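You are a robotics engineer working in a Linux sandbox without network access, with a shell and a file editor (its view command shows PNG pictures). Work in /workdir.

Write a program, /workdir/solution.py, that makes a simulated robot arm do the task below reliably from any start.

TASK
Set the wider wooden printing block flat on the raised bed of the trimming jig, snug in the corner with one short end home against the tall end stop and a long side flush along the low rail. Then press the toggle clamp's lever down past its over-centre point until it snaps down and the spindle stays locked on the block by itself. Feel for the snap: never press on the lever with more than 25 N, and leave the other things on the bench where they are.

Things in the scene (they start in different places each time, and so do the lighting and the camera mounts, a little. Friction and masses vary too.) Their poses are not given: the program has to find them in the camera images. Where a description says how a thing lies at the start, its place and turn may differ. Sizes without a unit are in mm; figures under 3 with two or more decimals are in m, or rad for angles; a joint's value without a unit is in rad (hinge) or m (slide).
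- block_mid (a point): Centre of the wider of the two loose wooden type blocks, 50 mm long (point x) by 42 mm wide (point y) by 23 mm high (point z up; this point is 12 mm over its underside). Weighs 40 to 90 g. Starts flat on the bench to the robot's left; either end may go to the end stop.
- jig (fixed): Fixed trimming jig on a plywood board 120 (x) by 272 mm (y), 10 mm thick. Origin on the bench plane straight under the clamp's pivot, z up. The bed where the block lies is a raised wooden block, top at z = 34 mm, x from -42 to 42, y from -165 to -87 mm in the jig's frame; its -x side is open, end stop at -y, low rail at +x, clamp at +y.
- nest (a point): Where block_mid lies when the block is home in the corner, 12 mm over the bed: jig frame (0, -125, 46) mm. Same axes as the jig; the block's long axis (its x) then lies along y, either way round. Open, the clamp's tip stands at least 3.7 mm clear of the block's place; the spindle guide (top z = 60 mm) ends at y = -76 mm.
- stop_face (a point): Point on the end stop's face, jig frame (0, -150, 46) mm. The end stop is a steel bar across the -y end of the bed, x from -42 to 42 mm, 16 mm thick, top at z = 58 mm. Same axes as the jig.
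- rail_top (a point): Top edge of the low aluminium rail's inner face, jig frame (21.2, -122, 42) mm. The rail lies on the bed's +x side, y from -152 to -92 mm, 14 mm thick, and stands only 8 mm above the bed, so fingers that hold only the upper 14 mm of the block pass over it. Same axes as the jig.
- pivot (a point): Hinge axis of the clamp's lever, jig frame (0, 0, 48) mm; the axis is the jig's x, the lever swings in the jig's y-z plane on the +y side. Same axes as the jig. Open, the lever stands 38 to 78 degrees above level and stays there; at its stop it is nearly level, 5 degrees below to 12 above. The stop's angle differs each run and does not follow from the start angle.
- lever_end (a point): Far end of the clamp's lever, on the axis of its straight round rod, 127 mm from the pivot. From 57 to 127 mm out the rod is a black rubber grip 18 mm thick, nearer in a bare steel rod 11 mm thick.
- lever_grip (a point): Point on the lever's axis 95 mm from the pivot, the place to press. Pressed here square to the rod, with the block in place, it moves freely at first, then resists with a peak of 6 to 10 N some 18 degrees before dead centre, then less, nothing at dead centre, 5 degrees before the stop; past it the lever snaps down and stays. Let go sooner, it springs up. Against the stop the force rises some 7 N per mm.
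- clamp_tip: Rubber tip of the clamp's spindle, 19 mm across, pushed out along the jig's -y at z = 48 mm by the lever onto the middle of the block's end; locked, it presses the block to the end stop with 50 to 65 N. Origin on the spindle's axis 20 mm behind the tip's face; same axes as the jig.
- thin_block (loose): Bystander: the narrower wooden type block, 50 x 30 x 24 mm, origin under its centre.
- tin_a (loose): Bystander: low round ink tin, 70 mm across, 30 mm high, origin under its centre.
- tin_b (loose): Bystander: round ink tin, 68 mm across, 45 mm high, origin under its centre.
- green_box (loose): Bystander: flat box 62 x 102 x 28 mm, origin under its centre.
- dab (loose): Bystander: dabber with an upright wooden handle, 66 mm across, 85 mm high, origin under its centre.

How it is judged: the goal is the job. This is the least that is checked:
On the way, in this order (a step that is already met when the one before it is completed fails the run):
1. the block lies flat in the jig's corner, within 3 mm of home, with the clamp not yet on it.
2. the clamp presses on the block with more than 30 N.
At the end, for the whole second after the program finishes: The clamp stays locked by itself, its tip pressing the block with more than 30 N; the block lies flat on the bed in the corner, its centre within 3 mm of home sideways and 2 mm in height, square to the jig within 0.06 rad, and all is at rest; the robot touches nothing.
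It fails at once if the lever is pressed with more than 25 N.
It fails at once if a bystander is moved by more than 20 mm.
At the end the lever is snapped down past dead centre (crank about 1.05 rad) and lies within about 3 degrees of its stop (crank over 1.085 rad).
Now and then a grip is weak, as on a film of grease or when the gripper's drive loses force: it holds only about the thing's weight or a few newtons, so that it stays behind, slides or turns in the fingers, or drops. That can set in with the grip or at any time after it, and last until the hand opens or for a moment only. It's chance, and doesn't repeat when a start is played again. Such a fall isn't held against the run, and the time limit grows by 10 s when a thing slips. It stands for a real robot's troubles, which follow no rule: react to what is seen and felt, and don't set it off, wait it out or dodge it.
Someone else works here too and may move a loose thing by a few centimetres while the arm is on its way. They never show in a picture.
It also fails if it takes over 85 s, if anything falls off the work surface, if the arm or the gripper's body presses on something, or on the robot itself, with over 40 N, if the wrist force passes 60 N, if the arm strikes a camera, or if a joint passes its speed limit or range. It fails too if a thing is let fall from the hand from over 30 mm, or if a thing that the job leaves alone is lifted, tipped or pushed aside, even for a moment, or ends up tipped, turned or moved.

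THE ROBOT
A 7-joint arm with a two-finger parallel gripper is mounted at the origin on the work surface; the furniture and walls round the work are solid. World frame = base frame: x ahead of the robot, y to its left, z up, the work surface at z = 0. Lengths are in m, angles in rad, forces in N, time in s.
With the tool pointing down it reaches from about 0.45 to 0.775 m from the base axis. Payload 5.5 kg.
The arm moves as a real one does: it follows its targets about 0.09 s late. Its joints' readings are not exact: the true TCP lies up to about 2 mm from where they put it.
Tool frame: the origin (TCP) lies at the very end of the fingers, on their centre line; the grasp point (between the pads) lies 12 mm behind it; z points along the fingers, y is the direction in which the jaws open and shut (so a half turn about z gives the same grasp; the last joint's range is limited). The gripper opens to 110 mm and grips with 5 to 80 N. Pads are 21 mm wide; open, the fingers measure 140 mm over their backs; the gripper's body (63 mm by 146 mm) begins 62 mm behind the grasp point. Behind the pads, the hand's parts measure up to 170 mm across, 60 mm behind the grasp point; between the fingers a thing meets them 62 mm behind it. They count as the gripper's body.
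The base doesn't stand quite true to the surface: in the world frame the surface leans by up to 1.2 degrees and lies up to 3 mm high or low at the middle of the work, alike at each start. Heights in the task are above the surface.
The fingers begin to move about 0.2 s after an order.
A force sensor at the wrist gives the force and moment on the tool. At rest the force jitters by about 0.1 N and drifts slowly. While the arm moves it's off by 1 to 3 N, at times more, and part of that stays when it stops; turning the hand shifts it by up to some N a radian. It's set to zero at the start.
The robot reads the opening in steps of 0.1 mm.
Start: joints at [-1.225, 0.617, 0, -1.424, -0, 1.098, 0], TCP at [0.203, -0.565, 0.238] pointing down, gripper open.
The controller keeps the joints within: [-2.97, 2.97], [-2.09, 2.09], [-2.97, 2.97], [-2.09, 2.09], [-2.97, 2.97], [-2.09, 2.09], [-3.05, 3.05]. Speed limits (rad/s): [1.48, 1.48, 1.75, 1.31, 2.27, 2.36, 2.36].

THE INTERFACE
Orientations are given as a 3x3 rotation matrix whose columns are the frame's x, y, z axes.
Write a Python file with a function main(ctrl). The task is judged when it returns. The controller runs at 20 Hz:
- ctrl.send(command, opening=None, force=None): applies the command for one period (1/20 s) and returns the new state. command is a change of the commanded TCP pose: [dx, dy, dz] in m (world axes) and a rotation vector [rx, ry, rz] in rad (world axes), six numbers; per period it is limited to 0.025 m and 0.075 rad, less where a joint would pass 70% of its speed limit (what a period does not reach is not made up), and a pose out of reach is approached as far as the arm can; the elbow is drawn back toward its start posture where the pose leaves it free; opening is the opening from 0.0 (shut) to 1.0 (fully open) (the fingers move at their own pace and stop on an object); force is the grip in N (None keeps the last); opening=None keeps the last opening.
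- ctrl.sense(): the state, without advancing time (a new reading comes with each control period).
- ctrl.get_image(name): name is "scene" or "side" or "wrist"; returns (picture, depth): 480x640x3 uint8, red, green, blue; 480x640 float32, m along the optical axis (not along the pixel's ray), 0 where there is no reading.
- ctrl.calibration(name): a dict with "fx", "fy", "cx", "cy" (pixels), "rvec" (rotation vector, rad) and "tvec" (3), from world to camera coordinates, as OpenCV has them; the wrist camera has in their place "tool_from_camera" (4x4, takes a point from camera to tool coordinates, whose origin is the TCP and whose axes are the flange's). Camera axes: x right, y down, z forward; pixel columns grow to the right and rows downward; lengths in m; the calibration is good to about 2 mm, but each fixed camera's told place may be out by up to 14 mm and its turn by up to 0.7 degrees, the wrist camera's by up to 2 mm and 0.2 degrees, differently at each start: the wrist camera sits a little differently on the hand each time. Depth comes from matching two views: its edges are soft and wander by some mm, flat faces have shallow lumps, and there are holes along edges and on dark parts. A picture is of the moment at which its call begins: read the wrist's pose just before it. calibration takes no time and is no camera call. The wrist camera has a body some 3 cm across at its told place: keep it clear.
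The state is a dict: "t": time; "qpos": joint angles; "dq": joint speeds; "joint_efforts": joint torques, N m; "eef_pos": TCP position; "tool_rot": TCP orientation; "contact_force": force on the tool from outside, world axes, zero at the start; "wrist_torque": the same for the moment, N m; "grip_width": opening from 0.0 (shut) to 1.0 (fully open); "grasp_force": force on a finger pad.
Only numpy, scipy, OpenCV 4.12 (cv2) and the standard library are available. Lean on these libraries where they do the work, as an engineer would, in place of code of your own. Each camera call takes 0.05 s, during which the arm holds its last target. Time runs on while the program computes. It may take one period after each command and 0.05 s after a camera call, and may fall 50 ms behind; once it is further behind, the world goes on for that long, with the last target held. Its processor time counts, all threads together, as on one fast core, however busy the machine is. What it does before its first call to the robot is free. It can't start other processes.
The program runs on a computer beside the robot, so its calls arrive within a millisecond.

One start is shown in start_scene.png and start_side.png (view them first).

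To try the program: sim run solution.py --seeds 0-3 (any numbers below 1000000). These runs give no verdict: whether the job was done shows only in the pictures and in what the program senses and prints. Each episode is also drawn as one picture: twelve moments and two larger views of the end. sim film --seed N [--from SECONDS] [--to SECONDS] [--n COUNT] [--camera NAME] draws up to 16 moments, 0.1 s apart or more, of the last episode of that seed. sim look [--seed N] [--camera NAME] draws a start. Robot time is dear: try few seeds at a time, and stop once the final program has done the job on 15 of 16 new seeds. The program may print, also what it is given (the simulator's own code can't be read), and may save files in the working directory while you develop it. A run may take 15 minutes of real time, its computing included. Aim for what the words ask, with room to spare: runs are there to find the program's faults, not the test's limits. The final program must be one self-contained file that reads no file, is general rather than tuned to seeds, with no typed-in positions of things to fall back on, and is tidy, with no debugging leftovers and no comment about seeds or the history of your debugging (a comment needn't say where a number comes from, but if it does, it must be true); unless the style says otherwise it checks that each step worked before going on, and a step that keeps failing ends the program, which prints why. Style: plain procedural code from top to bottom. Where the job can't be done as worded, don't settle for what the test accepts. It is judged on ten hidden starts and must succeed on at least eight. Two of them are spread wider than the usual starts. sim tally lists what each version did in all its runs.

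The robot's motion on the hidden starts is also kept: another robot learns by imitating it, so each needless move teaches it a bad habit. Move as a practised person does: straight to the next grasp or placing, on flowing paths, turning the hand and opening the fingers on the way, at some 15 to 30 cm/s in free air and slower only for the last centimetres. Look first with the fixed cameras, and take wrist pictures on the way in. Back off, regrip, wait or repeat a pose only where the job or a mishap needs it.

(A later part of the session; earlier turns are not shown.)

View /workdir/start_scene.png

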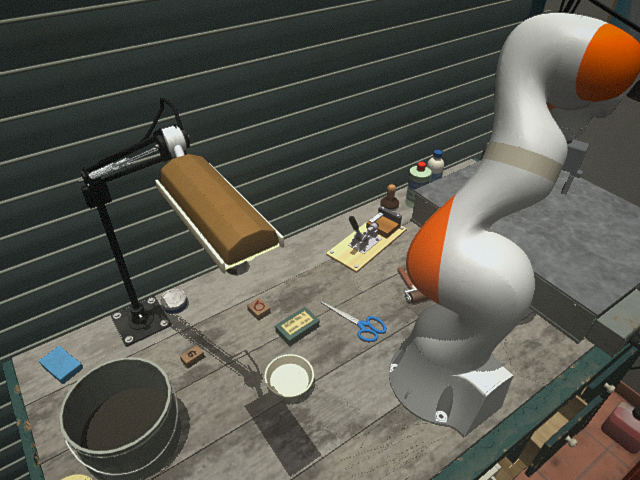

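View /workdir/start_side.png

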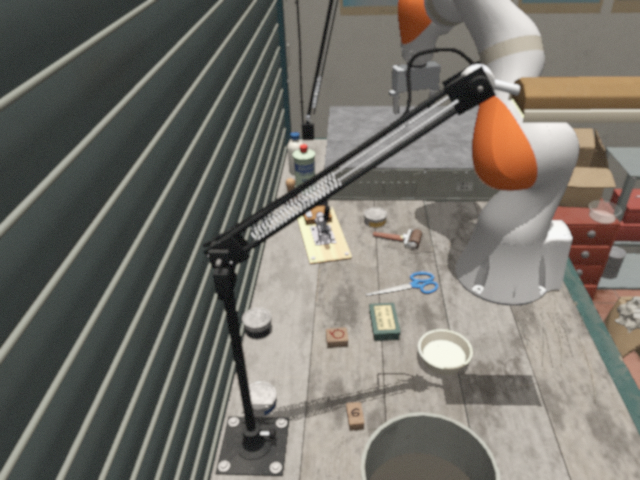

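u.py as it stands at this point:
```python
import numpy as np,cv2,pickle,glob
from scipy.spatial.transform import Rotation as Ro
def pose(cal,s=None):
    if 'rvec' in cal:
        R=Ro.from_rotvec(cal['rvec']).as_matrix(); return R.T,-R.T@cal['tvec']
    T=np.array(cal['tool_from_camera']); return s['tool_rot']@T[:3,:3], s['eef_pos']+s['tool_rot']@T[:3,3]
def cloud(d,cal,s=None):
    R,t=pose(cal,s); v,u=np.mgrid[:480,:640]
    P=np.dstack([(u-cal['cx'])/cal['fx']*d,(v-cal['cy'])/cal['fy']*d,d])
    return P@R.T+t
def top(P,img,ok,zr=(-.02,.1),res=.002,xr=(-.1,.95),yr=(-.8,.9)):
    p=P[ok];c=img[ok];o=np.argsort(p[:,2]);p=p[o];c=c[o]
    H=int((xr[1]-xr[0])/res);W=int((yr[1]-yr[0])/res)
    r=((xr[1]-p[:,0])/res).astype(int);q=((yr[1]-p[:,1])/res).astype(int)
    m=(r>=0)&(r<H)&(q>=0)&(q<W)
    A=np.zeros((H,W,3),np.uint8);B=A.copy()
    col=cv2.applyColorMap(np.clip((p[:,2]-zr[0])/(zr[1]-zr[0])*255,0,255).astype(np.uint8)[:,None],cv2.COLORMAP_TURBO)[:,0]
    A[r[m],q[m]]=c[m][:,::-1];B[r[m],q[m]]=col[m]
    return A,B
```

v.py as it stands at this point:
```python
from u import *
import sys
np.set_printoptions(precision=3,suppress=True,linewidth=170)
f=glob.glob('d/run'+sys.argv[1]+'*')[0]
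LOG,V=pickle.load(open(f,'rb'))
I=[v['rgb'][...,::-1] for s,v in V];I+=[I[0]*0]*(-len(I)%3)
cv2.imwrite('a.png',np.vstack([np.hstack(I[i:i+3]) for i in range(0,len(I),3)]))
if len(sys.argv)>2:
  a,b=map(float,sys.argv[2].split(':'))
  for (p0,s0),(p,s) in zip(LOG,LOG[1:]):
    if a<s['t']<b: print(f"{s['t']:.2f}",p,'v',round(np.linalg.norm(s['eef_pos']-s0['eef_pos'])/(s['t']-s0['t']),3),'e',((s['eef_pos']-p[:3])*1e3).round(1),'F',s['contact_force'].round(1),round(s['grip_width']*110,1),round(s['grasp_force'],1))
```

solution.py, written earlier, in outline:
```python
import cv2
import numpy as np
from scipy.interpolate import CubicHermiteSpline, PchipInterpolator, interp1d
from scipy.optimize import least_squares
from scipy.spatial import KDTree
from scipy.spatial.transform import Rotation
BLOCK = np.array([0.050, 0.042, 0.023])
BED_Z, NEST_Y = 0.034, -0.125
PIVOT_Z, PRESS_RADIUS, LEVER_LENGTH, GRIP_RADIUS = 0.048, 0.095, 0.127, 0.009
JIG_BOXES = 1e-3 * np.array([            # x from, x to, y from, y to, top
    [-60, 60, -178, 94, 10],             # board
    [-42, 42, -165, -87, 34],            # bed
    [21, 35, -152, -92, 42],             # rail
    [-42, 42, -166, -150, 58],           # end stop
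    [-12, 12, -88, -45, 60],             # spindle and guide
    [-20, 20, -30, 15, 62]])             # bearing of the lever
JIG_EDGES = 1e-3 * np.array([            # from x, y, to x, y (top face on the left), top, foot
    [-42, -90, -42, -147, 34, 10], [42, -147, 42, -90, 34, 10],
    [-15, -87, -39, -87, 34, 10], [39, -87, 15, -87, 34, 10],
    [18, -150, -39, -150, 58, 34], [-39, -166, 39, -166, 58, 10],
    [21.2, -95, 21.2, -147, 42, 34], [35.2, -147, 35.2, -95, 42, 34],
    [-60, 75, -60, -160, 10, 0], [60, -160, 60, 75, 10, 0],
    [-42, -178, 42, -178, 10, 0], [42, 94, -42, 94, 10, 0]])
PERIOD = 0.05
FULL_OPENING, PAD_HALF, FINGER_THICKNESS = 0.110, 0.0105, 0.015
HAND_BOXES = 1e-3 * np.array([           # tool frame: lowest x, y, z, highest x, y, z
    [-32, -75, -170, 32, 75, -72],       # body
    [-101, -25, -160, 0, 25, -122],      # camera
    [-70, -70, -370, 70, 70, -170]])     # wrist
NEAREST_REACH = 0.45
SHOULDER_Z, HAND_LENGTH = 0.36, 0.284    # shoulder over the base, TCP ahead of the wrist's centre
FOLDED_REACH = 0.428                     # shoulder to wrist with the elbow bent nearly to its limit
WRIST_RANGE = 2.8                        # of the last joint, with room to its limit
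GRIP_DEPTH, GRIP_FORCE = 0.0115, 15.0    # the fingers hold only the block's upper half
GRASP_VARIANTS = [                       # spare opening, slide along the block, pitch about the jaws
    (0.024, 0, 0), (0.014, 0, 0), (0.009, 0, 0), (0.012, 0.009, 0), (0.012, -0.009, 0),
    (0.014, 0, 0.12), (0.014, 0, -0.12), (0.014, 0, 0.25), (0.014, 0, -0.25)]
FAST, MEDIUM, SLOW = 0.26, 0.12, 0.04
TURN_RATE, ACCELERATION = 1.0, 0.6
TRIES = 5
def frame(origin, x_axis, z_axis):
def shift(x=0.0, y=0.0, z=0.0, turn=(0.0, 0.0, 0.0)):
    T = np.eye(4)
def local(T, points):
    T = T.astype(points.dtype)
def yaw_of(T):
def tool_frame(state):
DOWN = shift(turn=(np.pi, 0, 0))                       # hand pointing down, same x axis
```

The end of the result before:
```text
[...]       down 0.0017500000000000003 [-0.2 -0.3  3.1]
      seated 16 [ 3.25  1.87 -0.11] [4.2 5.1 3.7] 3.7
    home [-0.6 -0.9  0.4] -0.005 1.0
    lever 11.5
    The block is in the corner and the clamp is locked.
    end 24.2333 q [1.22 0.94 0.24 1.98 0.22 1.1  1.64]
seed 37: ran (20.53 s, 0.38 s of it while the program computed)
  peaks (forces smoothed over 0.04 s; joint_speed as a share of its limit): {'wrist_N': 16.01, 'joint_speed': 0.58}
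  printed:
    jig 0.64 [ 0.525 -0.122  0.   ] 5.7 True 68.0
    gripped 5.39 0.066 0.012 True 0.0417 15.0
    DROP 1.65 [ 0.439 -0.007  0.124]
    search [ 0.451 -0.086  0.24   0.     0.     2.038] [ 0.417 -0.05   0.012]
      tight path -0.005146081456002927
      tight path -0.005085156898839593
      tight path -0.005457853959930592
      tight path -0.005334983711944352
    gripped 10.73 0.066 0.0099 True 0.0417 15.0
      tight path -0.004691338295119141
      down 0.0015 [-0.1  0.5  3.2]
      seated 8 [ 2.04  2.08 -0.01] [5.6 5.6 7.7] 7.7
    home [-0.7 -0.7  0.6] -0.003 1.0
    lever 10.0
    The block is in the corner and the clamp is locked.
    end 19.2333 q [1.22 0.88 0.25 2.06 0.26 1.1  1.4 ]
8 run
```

```bash
cd /workdir; cat > t5.py <<'E'
from u import *
I=[]
for n,ks in(('29.61',(6,7,8,9,10,11)),('22.44',(0,1,2)),('29.87',(-5,-3,-2))):
    L,V=pickle.load(open(glob.glob('d/run'+n+'*')[0],'rb'))
    print([(round(s['t'],1),s['eef_pos'].round(3).tolist()) for s,v in V])
    I+=[V[k][1]['rgb'][...,::-1] for k in ks]
r=I[-2][300:440,270:360].astype(float);print(np.percentile(r[...,2]/r[...,1],[10,50,80,90,96,99]))
cv2.imwrite('a.png',cv2.resize(np.vstack([np.hstack(I[i:i+3]) for i in range(0,12,3)]),None,fx=.8,fy=.8))
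E
python3 t5.py; python3 v.py 22.44 2.2:7 | awk 'NR%3==0' | cut -c1-110; python3 t5.py >/dev/null
```

View /workdir/a.png

```text
[(2.3, [0.466, -0.179, 0.237]), (3.6, [0.447, 0.145, 0.16]), (3.9, [0.439, 0.208, 0.115]), (4.2, [0.433, 0.244, 0.058]), (5.3, [0.433, 0.245, 0.039]), (7.6, [0.455, -0.214, 0.123]), (9.0, [0.47, -0.232, 0.13]), (9.4, [0.472, -0.227, 0.105]), (10.7, [0.471, -0.225, 0.08]), (10.8, [0.464, -0.226, 0.085]), (11.9, [0.475, -0.233, 0.06]), (18.3, [0.595, 0.009, 0.13]), (18.6, [0.595, 0.009, 0.118]), (18.9, [0.596, 0.009, 0.064]), (20.2, [0.595, 0.009, 0.074]), (22.1, [0.456, -0.212, 0.129]), (24.7, [0.478, -0.235, 0.081]), (29.4, [0.468, -0.026, 0.128])]
[(2.4, [0.496, -0.152, 0.237]), (4.2, [0.572, 0.281, 0.141]), (4.5, [0.584, 0.345, 0.097]), (5.0, [0.593, 0.372, 0.062]), (6.3, [0.593, 0.376, 0.038]), (8.8, [0.523, -0.188, 0.105]), (10.1, [0.559, -0.218, 0.13]), (10.5, [0.554, -0.212, 0.105]), (12.1, [0.552, -0.21, 0.12]), (13.9, [0.523, -0.181, 0.106]), (16.7, [0.575, -0.222, 0.089]), (22.2, [0.57, -0.012, 0.116])]
[(2.2, [0.477, -0.22, 0.237]), (4.0, [0.371, 0.226, 0.137]), (4.5, [0.339, 0.279, 0.057]), (5.6, [0.338, 0.28, 0.038]), (7.9, [0.455, -0.001, 0.212]), (8.3, [0.453, 0.009, 0.206]), (8.6, [0.451, 0.025, 0.193]), (8.9, [0.449, 0.04, 0.175]), (9.2, [0.447, 0.056, 0.149]), (9.6, [0.445, 0.077, 0.083]), (10.4, [0.445, 0.078, 0.029]), (18.0, [0.464, 0.071, 0.129]), (18.3, [0.464, 0.071, 0.129]), (18.6, [0.464, 0.072, 0.126]), (18.9, [0.463, 0.073, 0.118]), (19.2, [0.463, 0.075, 0.106]), (19.5, [0.463, 0.076, 0.088]), (19.8, [0.462, 0.077, 0.062]), (20.9, [0.462, 0.077, 0.041]), (22.8, [0.486, -0.23, 0.124]), (25.3, [0.513, -0.242, 0.08]), (29.7, [0.466, -0.041, 0.135])]
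[1.18072289 1.21348315 1.55357143 2.         2.12820513 2.28571429]
2.31 [ 0.494 -0.156  0.238 -0.013  0.007  2.74 ] v 0.26 e [ -9.8 -19.4  -0. ] F [1.  0.8 0.4] 110.1 0.0
2.57 [ 0.51  -0.107  0.237 -0.014  0.008  2.832] v 0.178 e [ -4.9 -18.3   0.3] F [ 0.4 -7.5  0.5] 110.1 0.0
2.72 [ 0.519 -0.069  0.235 -0.015  0.008  2.9  ] v 0.264 e [ -4.8 -21.3   1.4] F [2.4 1.  0.4] 110.1 0.0
2.87 [ 0.527 -0.031  0.231 -0.016  0.009  2.966] v 0.26 e [ -4.1 -21.2   2.3] F [ 1.6  1.3 -0.1] 110.1 0.0
3.02 [ 0.534  0.007  0.225 -0.017  0.01   3.031] v 0.26 e [ -3.7 -21.2   3.1] F [2.2 0.6 0.4] 110.1 0.0
3.17 [ 0.54   0.045  0.219 -0.018  0.01   3.096] v 0.26 e [ -3.4 -21.2   3.9] F [ 0.9  0.8 -0.1] 110.1 0.0
3.32 [ 0.546  0.083  0.211 -0.019  0.011  3.159] v 0.26 e [ -3.1 -21.1   4.6] F [ 1.7  2.1 -0.7] 110.1 0.0
3.47 [ 0.552  0.12   0.201 -0.02   0.011  3.221] v 0.26 e [ -2.8 -21.    5.3] F [1.4 0.6 1.1] 110.1 0.0
3.62 [ 0.557  0.157  0.191 -0.021  0.012  3.282] v 0.26 e [ -2.6 -20.8   6.1] F [ 3.   2.5 -1.1] 110.1 0.0
3.77 [ 0.562  0.194  0.179 -0.021  0.012  3.342] v 0.26 e [ -2.4 -20.5   6.9] F [2.3 0.9 0.4] 110.1 0.0
3.92 [ 0.566  0.23   0.165 -0.022  0.013  3.401] v 0.26 e [ -2.2 -20.2   7.9] F [3.  2.2 0.5] 110.1 0.0
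4.07 [ 0.57   0.266  0.149 -0.023  0.013  3.459] v 0.26 e [ -2.  -19.7   9.1] F [3.1 1.2 0.7] 110.1 0.0
4.22 [ 0.574  0.305  0.127 -0.024  0.014  3.522] v 0.271 e [ -2.2 -24.   13.8] F [ 2.4 -1.   3.2] 110.1 0.0
4.42 [ 0.582  0.342  0.101 -0.004 -0.021  3.588] v 0.274 e [ -3.9 -17.3  13.2] F [3.3 2.5 1. ] 110.1 0.0
4.85 [ 0.592  0.372  0.065  0.033 -0.083  3.648] v 0.086 e [-2.4 -7.5 12.5] F [ 3.3 -2.   6.8] 56.1 0.0
5.14 [ 0.594  0.376  0.037  0.04  -0.093  3.658] v 0.092 e [-0.  -0.1  8.5] F [2.3 2.1 4.5] 56.1 0.0
5.29 [ 0.593  0.376  0.023  0.04  -0.093  3.659] v 0.103 e [ 0.  -0.   7.4] F [ 2.7  1.7 -0.2] 56.1 0.0
5.44 [ 0.593  0.376  0.011  0.04  -0.093  3.659] v 0.081 e [-0.   0.   6.6] F [3.  2.  0.4] 56.1 0.0
5.59 [ 0.593  0.376  0.006  0.04  -0.093  3.659] v 0.044 e [-0.1 -0.1  1.9] F [ 2.5  1.8 -0.5] 56.1 0.0
5.74 [ 0.593  0.376  0.006  0.04  -0.093  3.659] v 0.003 e [-0.1 -0.   0. ] F [2.7 2.  0.4] 46.9 0.0
5.94 [ 0.593  0.376  0.008  0.04  -0.093  3.659] v 0.001 e [-0.1 -0.  -1.6] F [ 2.6  1.9 -1.4] 41.7 15.0
6.09 [ 0.593  0.376  0.018  0.04  -0.093  3.659] v 0.053 e [-0.2 -0.1 -6.9] F [ 2.8  1.5 -1.7] 41.7 15.0
6.24 [ 0.593  0.376  0.036  0.04  -0.093  3.659] v 0.118 e [-0.1 -0.  -9.1] F [ 2.5  1.7 -0.6] 41.7 15.0
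6.44 [ 0.587  0.361  0.06   0.036 -0.091  3.606] v 0.125 e [  4.1  10.1 -10.3] F [ 3.8  6.3 -2.8] 41.7 15.0
6.59 [ 0.575  0.33   0.075  0.027 -0.085  3.502] v 0.232 e [ 6.9 17.9 -8.4] F [2.8 3.1 1.4] 41.7 15.0
6.74 [ 0.562  0.295  0.086  0.017 -0.079  3.383] v 0.259 e [ 7.4 19.6 -5.9] F [2.1 3.2 0.8] 41.7 15.0
6.89 [ 0.549  0.259  0.094  0.006 -0.073  3.26 ] v 0.26 e [ 7.3 20.  -4.5] F [ 2.8  2.5 -0.1] 41.7 15.0
```

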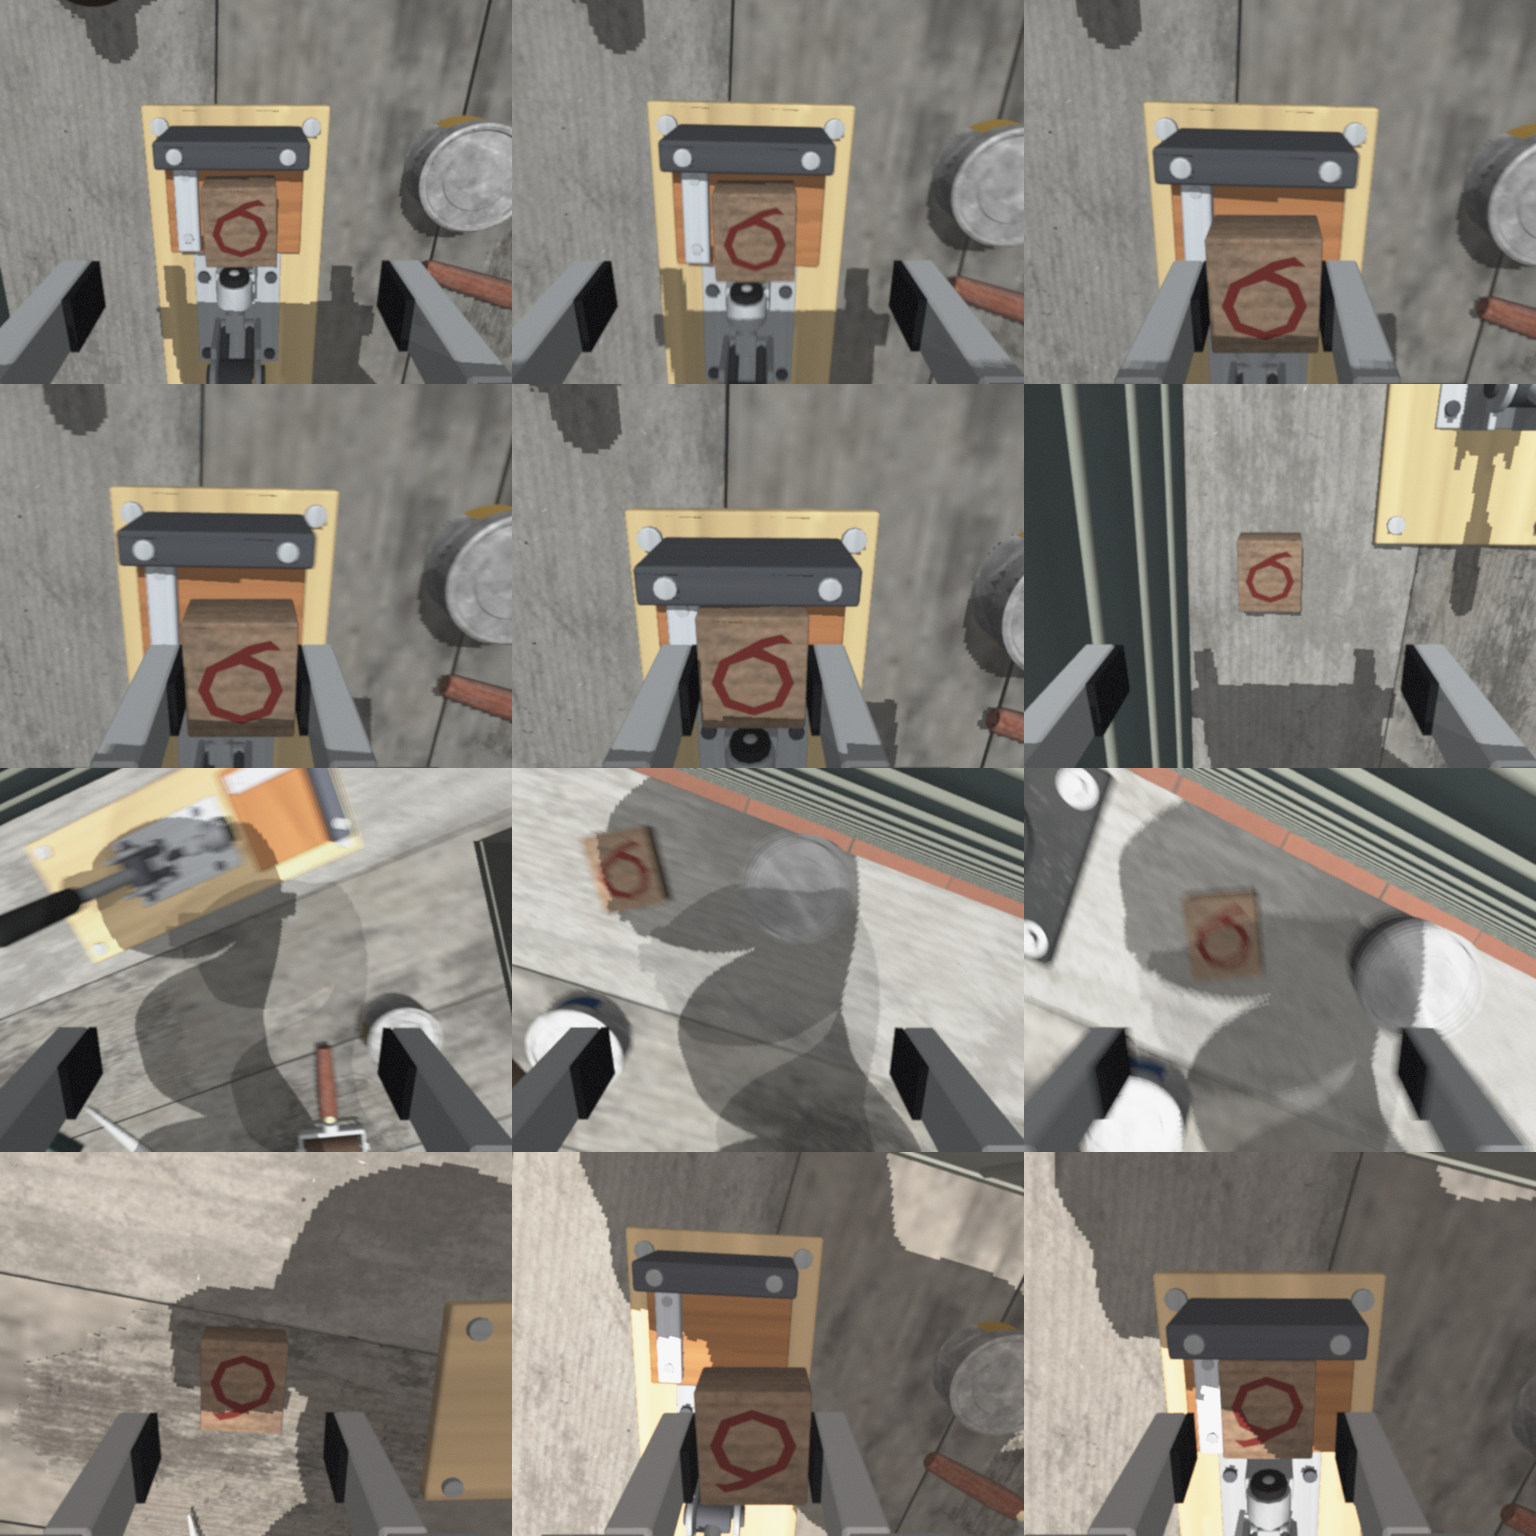

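```bash
cd /workdir; python3 v.py 29.61 10.6:12.0 | cut -c1-130; cat > t6.py <<'E'
from u import *
import solution as S,time,cProfile,pstats
from solution import *
class C:
    def __init__(s,st,o):s.st=st;s.o=o
    def sense(s):return s.st
    def get_image(s,n):return s.o[n][0]
    def calibration(s,n):return s.o[n][1]
for f in sorted(glob.glob('d/st*')):
    o=pickle.load(open(f,'rb'));t=time.time();sc=survey(C(o['s'],o));t=time.time()-t
    if abs(sc['block']['frame'][1,3]-.357)<.004 and abs(sc['block']['frame'][0,3]-.45)<.02:scene=sc
print(t,len(scene['around']))
log,pics=pickle.load(open('d/ex.pkl','rb'));s,im,cal=pics[8];scene['lever']=1.
arm=dict(pose=pose_of(tool_frame(s)),velocity=np.zeros(6),late=0)
def f():
    v=take_view(C(s,{'wrist':(im,cal)}),'wrist');b=find_block(v,scene['jig']);scene.update(block=b,beside=thinned(neighbours(v,b),.005))
    g=choose_grasp(arm,scene);th=obstacles(scene)
    for r in(.04,.08,.12,.16,.2):clearest([plan(arm,[raised(g['pose'],r),g['pose']],[.26,.1])],.06,th)
    for i in range(18):clearance(g['pose'],.06,th)
    print(len(th))
f();cProfile.run('f()','p.out');pstats.Stats('p.out').sort_stats('cumtime').print_stats('solution',12)
E
python3 t6.py | tail -22
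```

```text
10.64 [ 0.47  -0.225  0.082 -0.02   0.008  1.64 ] v 0.107 e [ 2.   0.2 -6.6] F [ 1.2 -0.2  0.6] 41.7 15.0
10.69 [ 0.464 -0.226  0.086 -0.019  0.008  1.631] v 0.088 e [ 7.3  0.8 -5.9] F [ 3.   0.4 -0.4] 41.7 15.0
10.79 [ 0.455 -0.227  0.089 -0.019  0.008  1.621] v 0.085 e [ 9.5  1.1 -3.7] F [ 3.3  0.3 -1.5] 41.7 5.1
10.89 [ 0.454 -0.228  0.088 -0.019  0.008  1.618] v 0.084 e [ 2.3  1.4 -0.3] F [-1.4  0.6  0.4] 41.6 15.0
10.94 [ 0.457 -0.229  0.087 -0.019  0.008  1.618] v 0.029 e [-1.2  1.7  1.5] F [-1.3  0.7  0.3] 41.6 15.0
10.99 [ 0.46  -0.231  0.085 -0.019  0.008  1.62 ] v 0.03 e [-4.1  2.   3. ] F [-0.9  0.4 -0.4] 41.6 15.0
11.04 [ 0.465 -0.232  0.081 -0.02   0.008  1.621] v 0.065 e [-6.1  2.   4.2] F [-1.3  0.2  0.6] 41.6 15.0
11.09 [ 0.468 -0.233  0.079 -0.02   0.008  1.622] v 0.089 e [-5.9  1.5  4.6] F [ 0.1 -0.2 -0.2] 41.6 15.0
11.14 [ 0.47  -0.233  0.076 -0.02   0.008  1.623] v 0.09 e [-4.5  0.7  4.8] F [ 0.8 -0.5 -0.6] 41.6 15.0
11.19 [ 0.472 -0.233  0.072 -0.02   0.008  1.623] v 0.081 e [-3.7  0.2  5.4] F [ 1.  -0.  -0.2] 41.6 15.0
11.24 [ 0.473 -0.233  0.069 -0.02   0.008  1.623] v 0.078 e [-2.8  0.   5.8] F [ 1.2  0.4 -0.1] 41.6 15.0
11.29 [ 0.474 -0.233  0.066 -0.02   0.008  1.623] v 0.074 e [-1.7 -0.   5.1] F [ 1.   0.9 -0.1] 41.6 15.0
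11.34 [ 0.474 -0.233  0.064 -0.02   0.008  1.623] v 0.064 e [-1.  0.  4.] F [ 1.3  0.1 -1.2] 41.6 15.0
11.39 [ 0.474 -0.233  0.062 -0.02   0.008  1.623] v 0.051 e [-0.6  0.   3.5] F [ 0.5  0.2 -0.6] 41.6 15.0
11.44 [ 0.475 -0.233  0.06  -0.02   0.008  1.623] v 0.044 e [-0.4  0.   3.4] F [ 0.6  0.3 -0.2] 41.6 15.0
11.49 [ 0.475 -0.233  0.058 -0.02   0.008  1.623] v 0.041 e [-0.3  0.1  3.3] F [ 0.5  0.5 -0.5] 41.6 15.0
11.54 [ 0.475 -0.233  0.056 -0.02   0.008  1.623] v 0.04 e [-0.3  0.1  3.3] F [ 0.2  0.3 -0.7] 41.6 15.0
11.59 [ 0.475 -0.233  0.054 -0.02   0.008  1.623] v 0.04 e [-0.3  0.1  3.3] F [ 0.6  0.4 -0.5] 41.6 15.0
11.64 [ 0.475 -0.233  0.053 -0.02   0.008  1.623] v 0.038 e [-0.2  0.1  2.6] F [-2.2  3.  24.3] 41.6 15.0
11.69 [ 0.475 -0.233  0.061 -0.02   0.008  1.623] v 0.009 e [ 0.  -0.  -5.5] F [ 1.  -0.2 -2.4] 41.6 15.0
11.74 [ 0.475 -0.233  0.061 -0.02   0.008  1.623] v 0.044 e [-0.1  0.  -3.3] F [0.8 1.2 0.2] 41.6 15.0
11.79 [ 0.475 -0.233  0.061 -0.02   0.008  1.623] v 0.04 e [ 0.  -0.  -1.3] F [0.5 0.6 0.4] 41.6 15.0
11.84 [ 0.475 -0.233  0.061 -0.02   0.008  1.623] v 0.017 e [ 0.1 -0.  -0.4] F [ 0.1  0.5 -0.3] 41.6 15.0
11.89 [ 0.475 -0.233  0.061 -0.02   0.008  1.623] v 0.006 e [ 0.  -0.  -0.1] F [ 0.2  0.6 -0.7] 41.6 15.0

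         15816 function calls in 0.081 seconds

   Ordered by: cumulative time
   List reduced from 318 to 25 due to restriction <'solution'>
   List reduced from 25 to 12 due to restriction <12>

   ncalls  tottime  percall  cumtime  percall filename:lineno(function)
       25    0.030    0.001    0.039    0.002 /workdir/solution.py:417(clearance)
        5    0.000    0.000    0.031    0.006 /workdir/solution.py:546(clearest)
        1    0.001    0.001    0.013    0.013 /workdir/solution.py:295(find_block)
        5    0.003    0.001    0.010    0.002 /workdir/solution.py:509(plan)
        1    0.002    0.002    0.010    0.010 /workdir/solution.py:122(take_view)
       32    0.004    0.000    0.008    0.000 /workdir/solution.py:99(rotation_of)
        2    0.000    0.000    0.005    0.003 /workdir/solution.py:276(upper_face)
        1    0.002    0.002    0.004    0.004 /workdir/solution.py:160(fit_edges)
       14    0.000    0.000    0.003    0.000 /workdir/solution.py:56(frame)
        1    0.000    0.000    0.003    0.003 /workdir/solution.py:434(choose_grasp)
        7    0.000    0.000    0.003    0.000 /workdir/solution.py:110(spare_reach)
        1    0.001    0.001    0.002    0.002 /workdir/solution.py:391(neighbours)
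```

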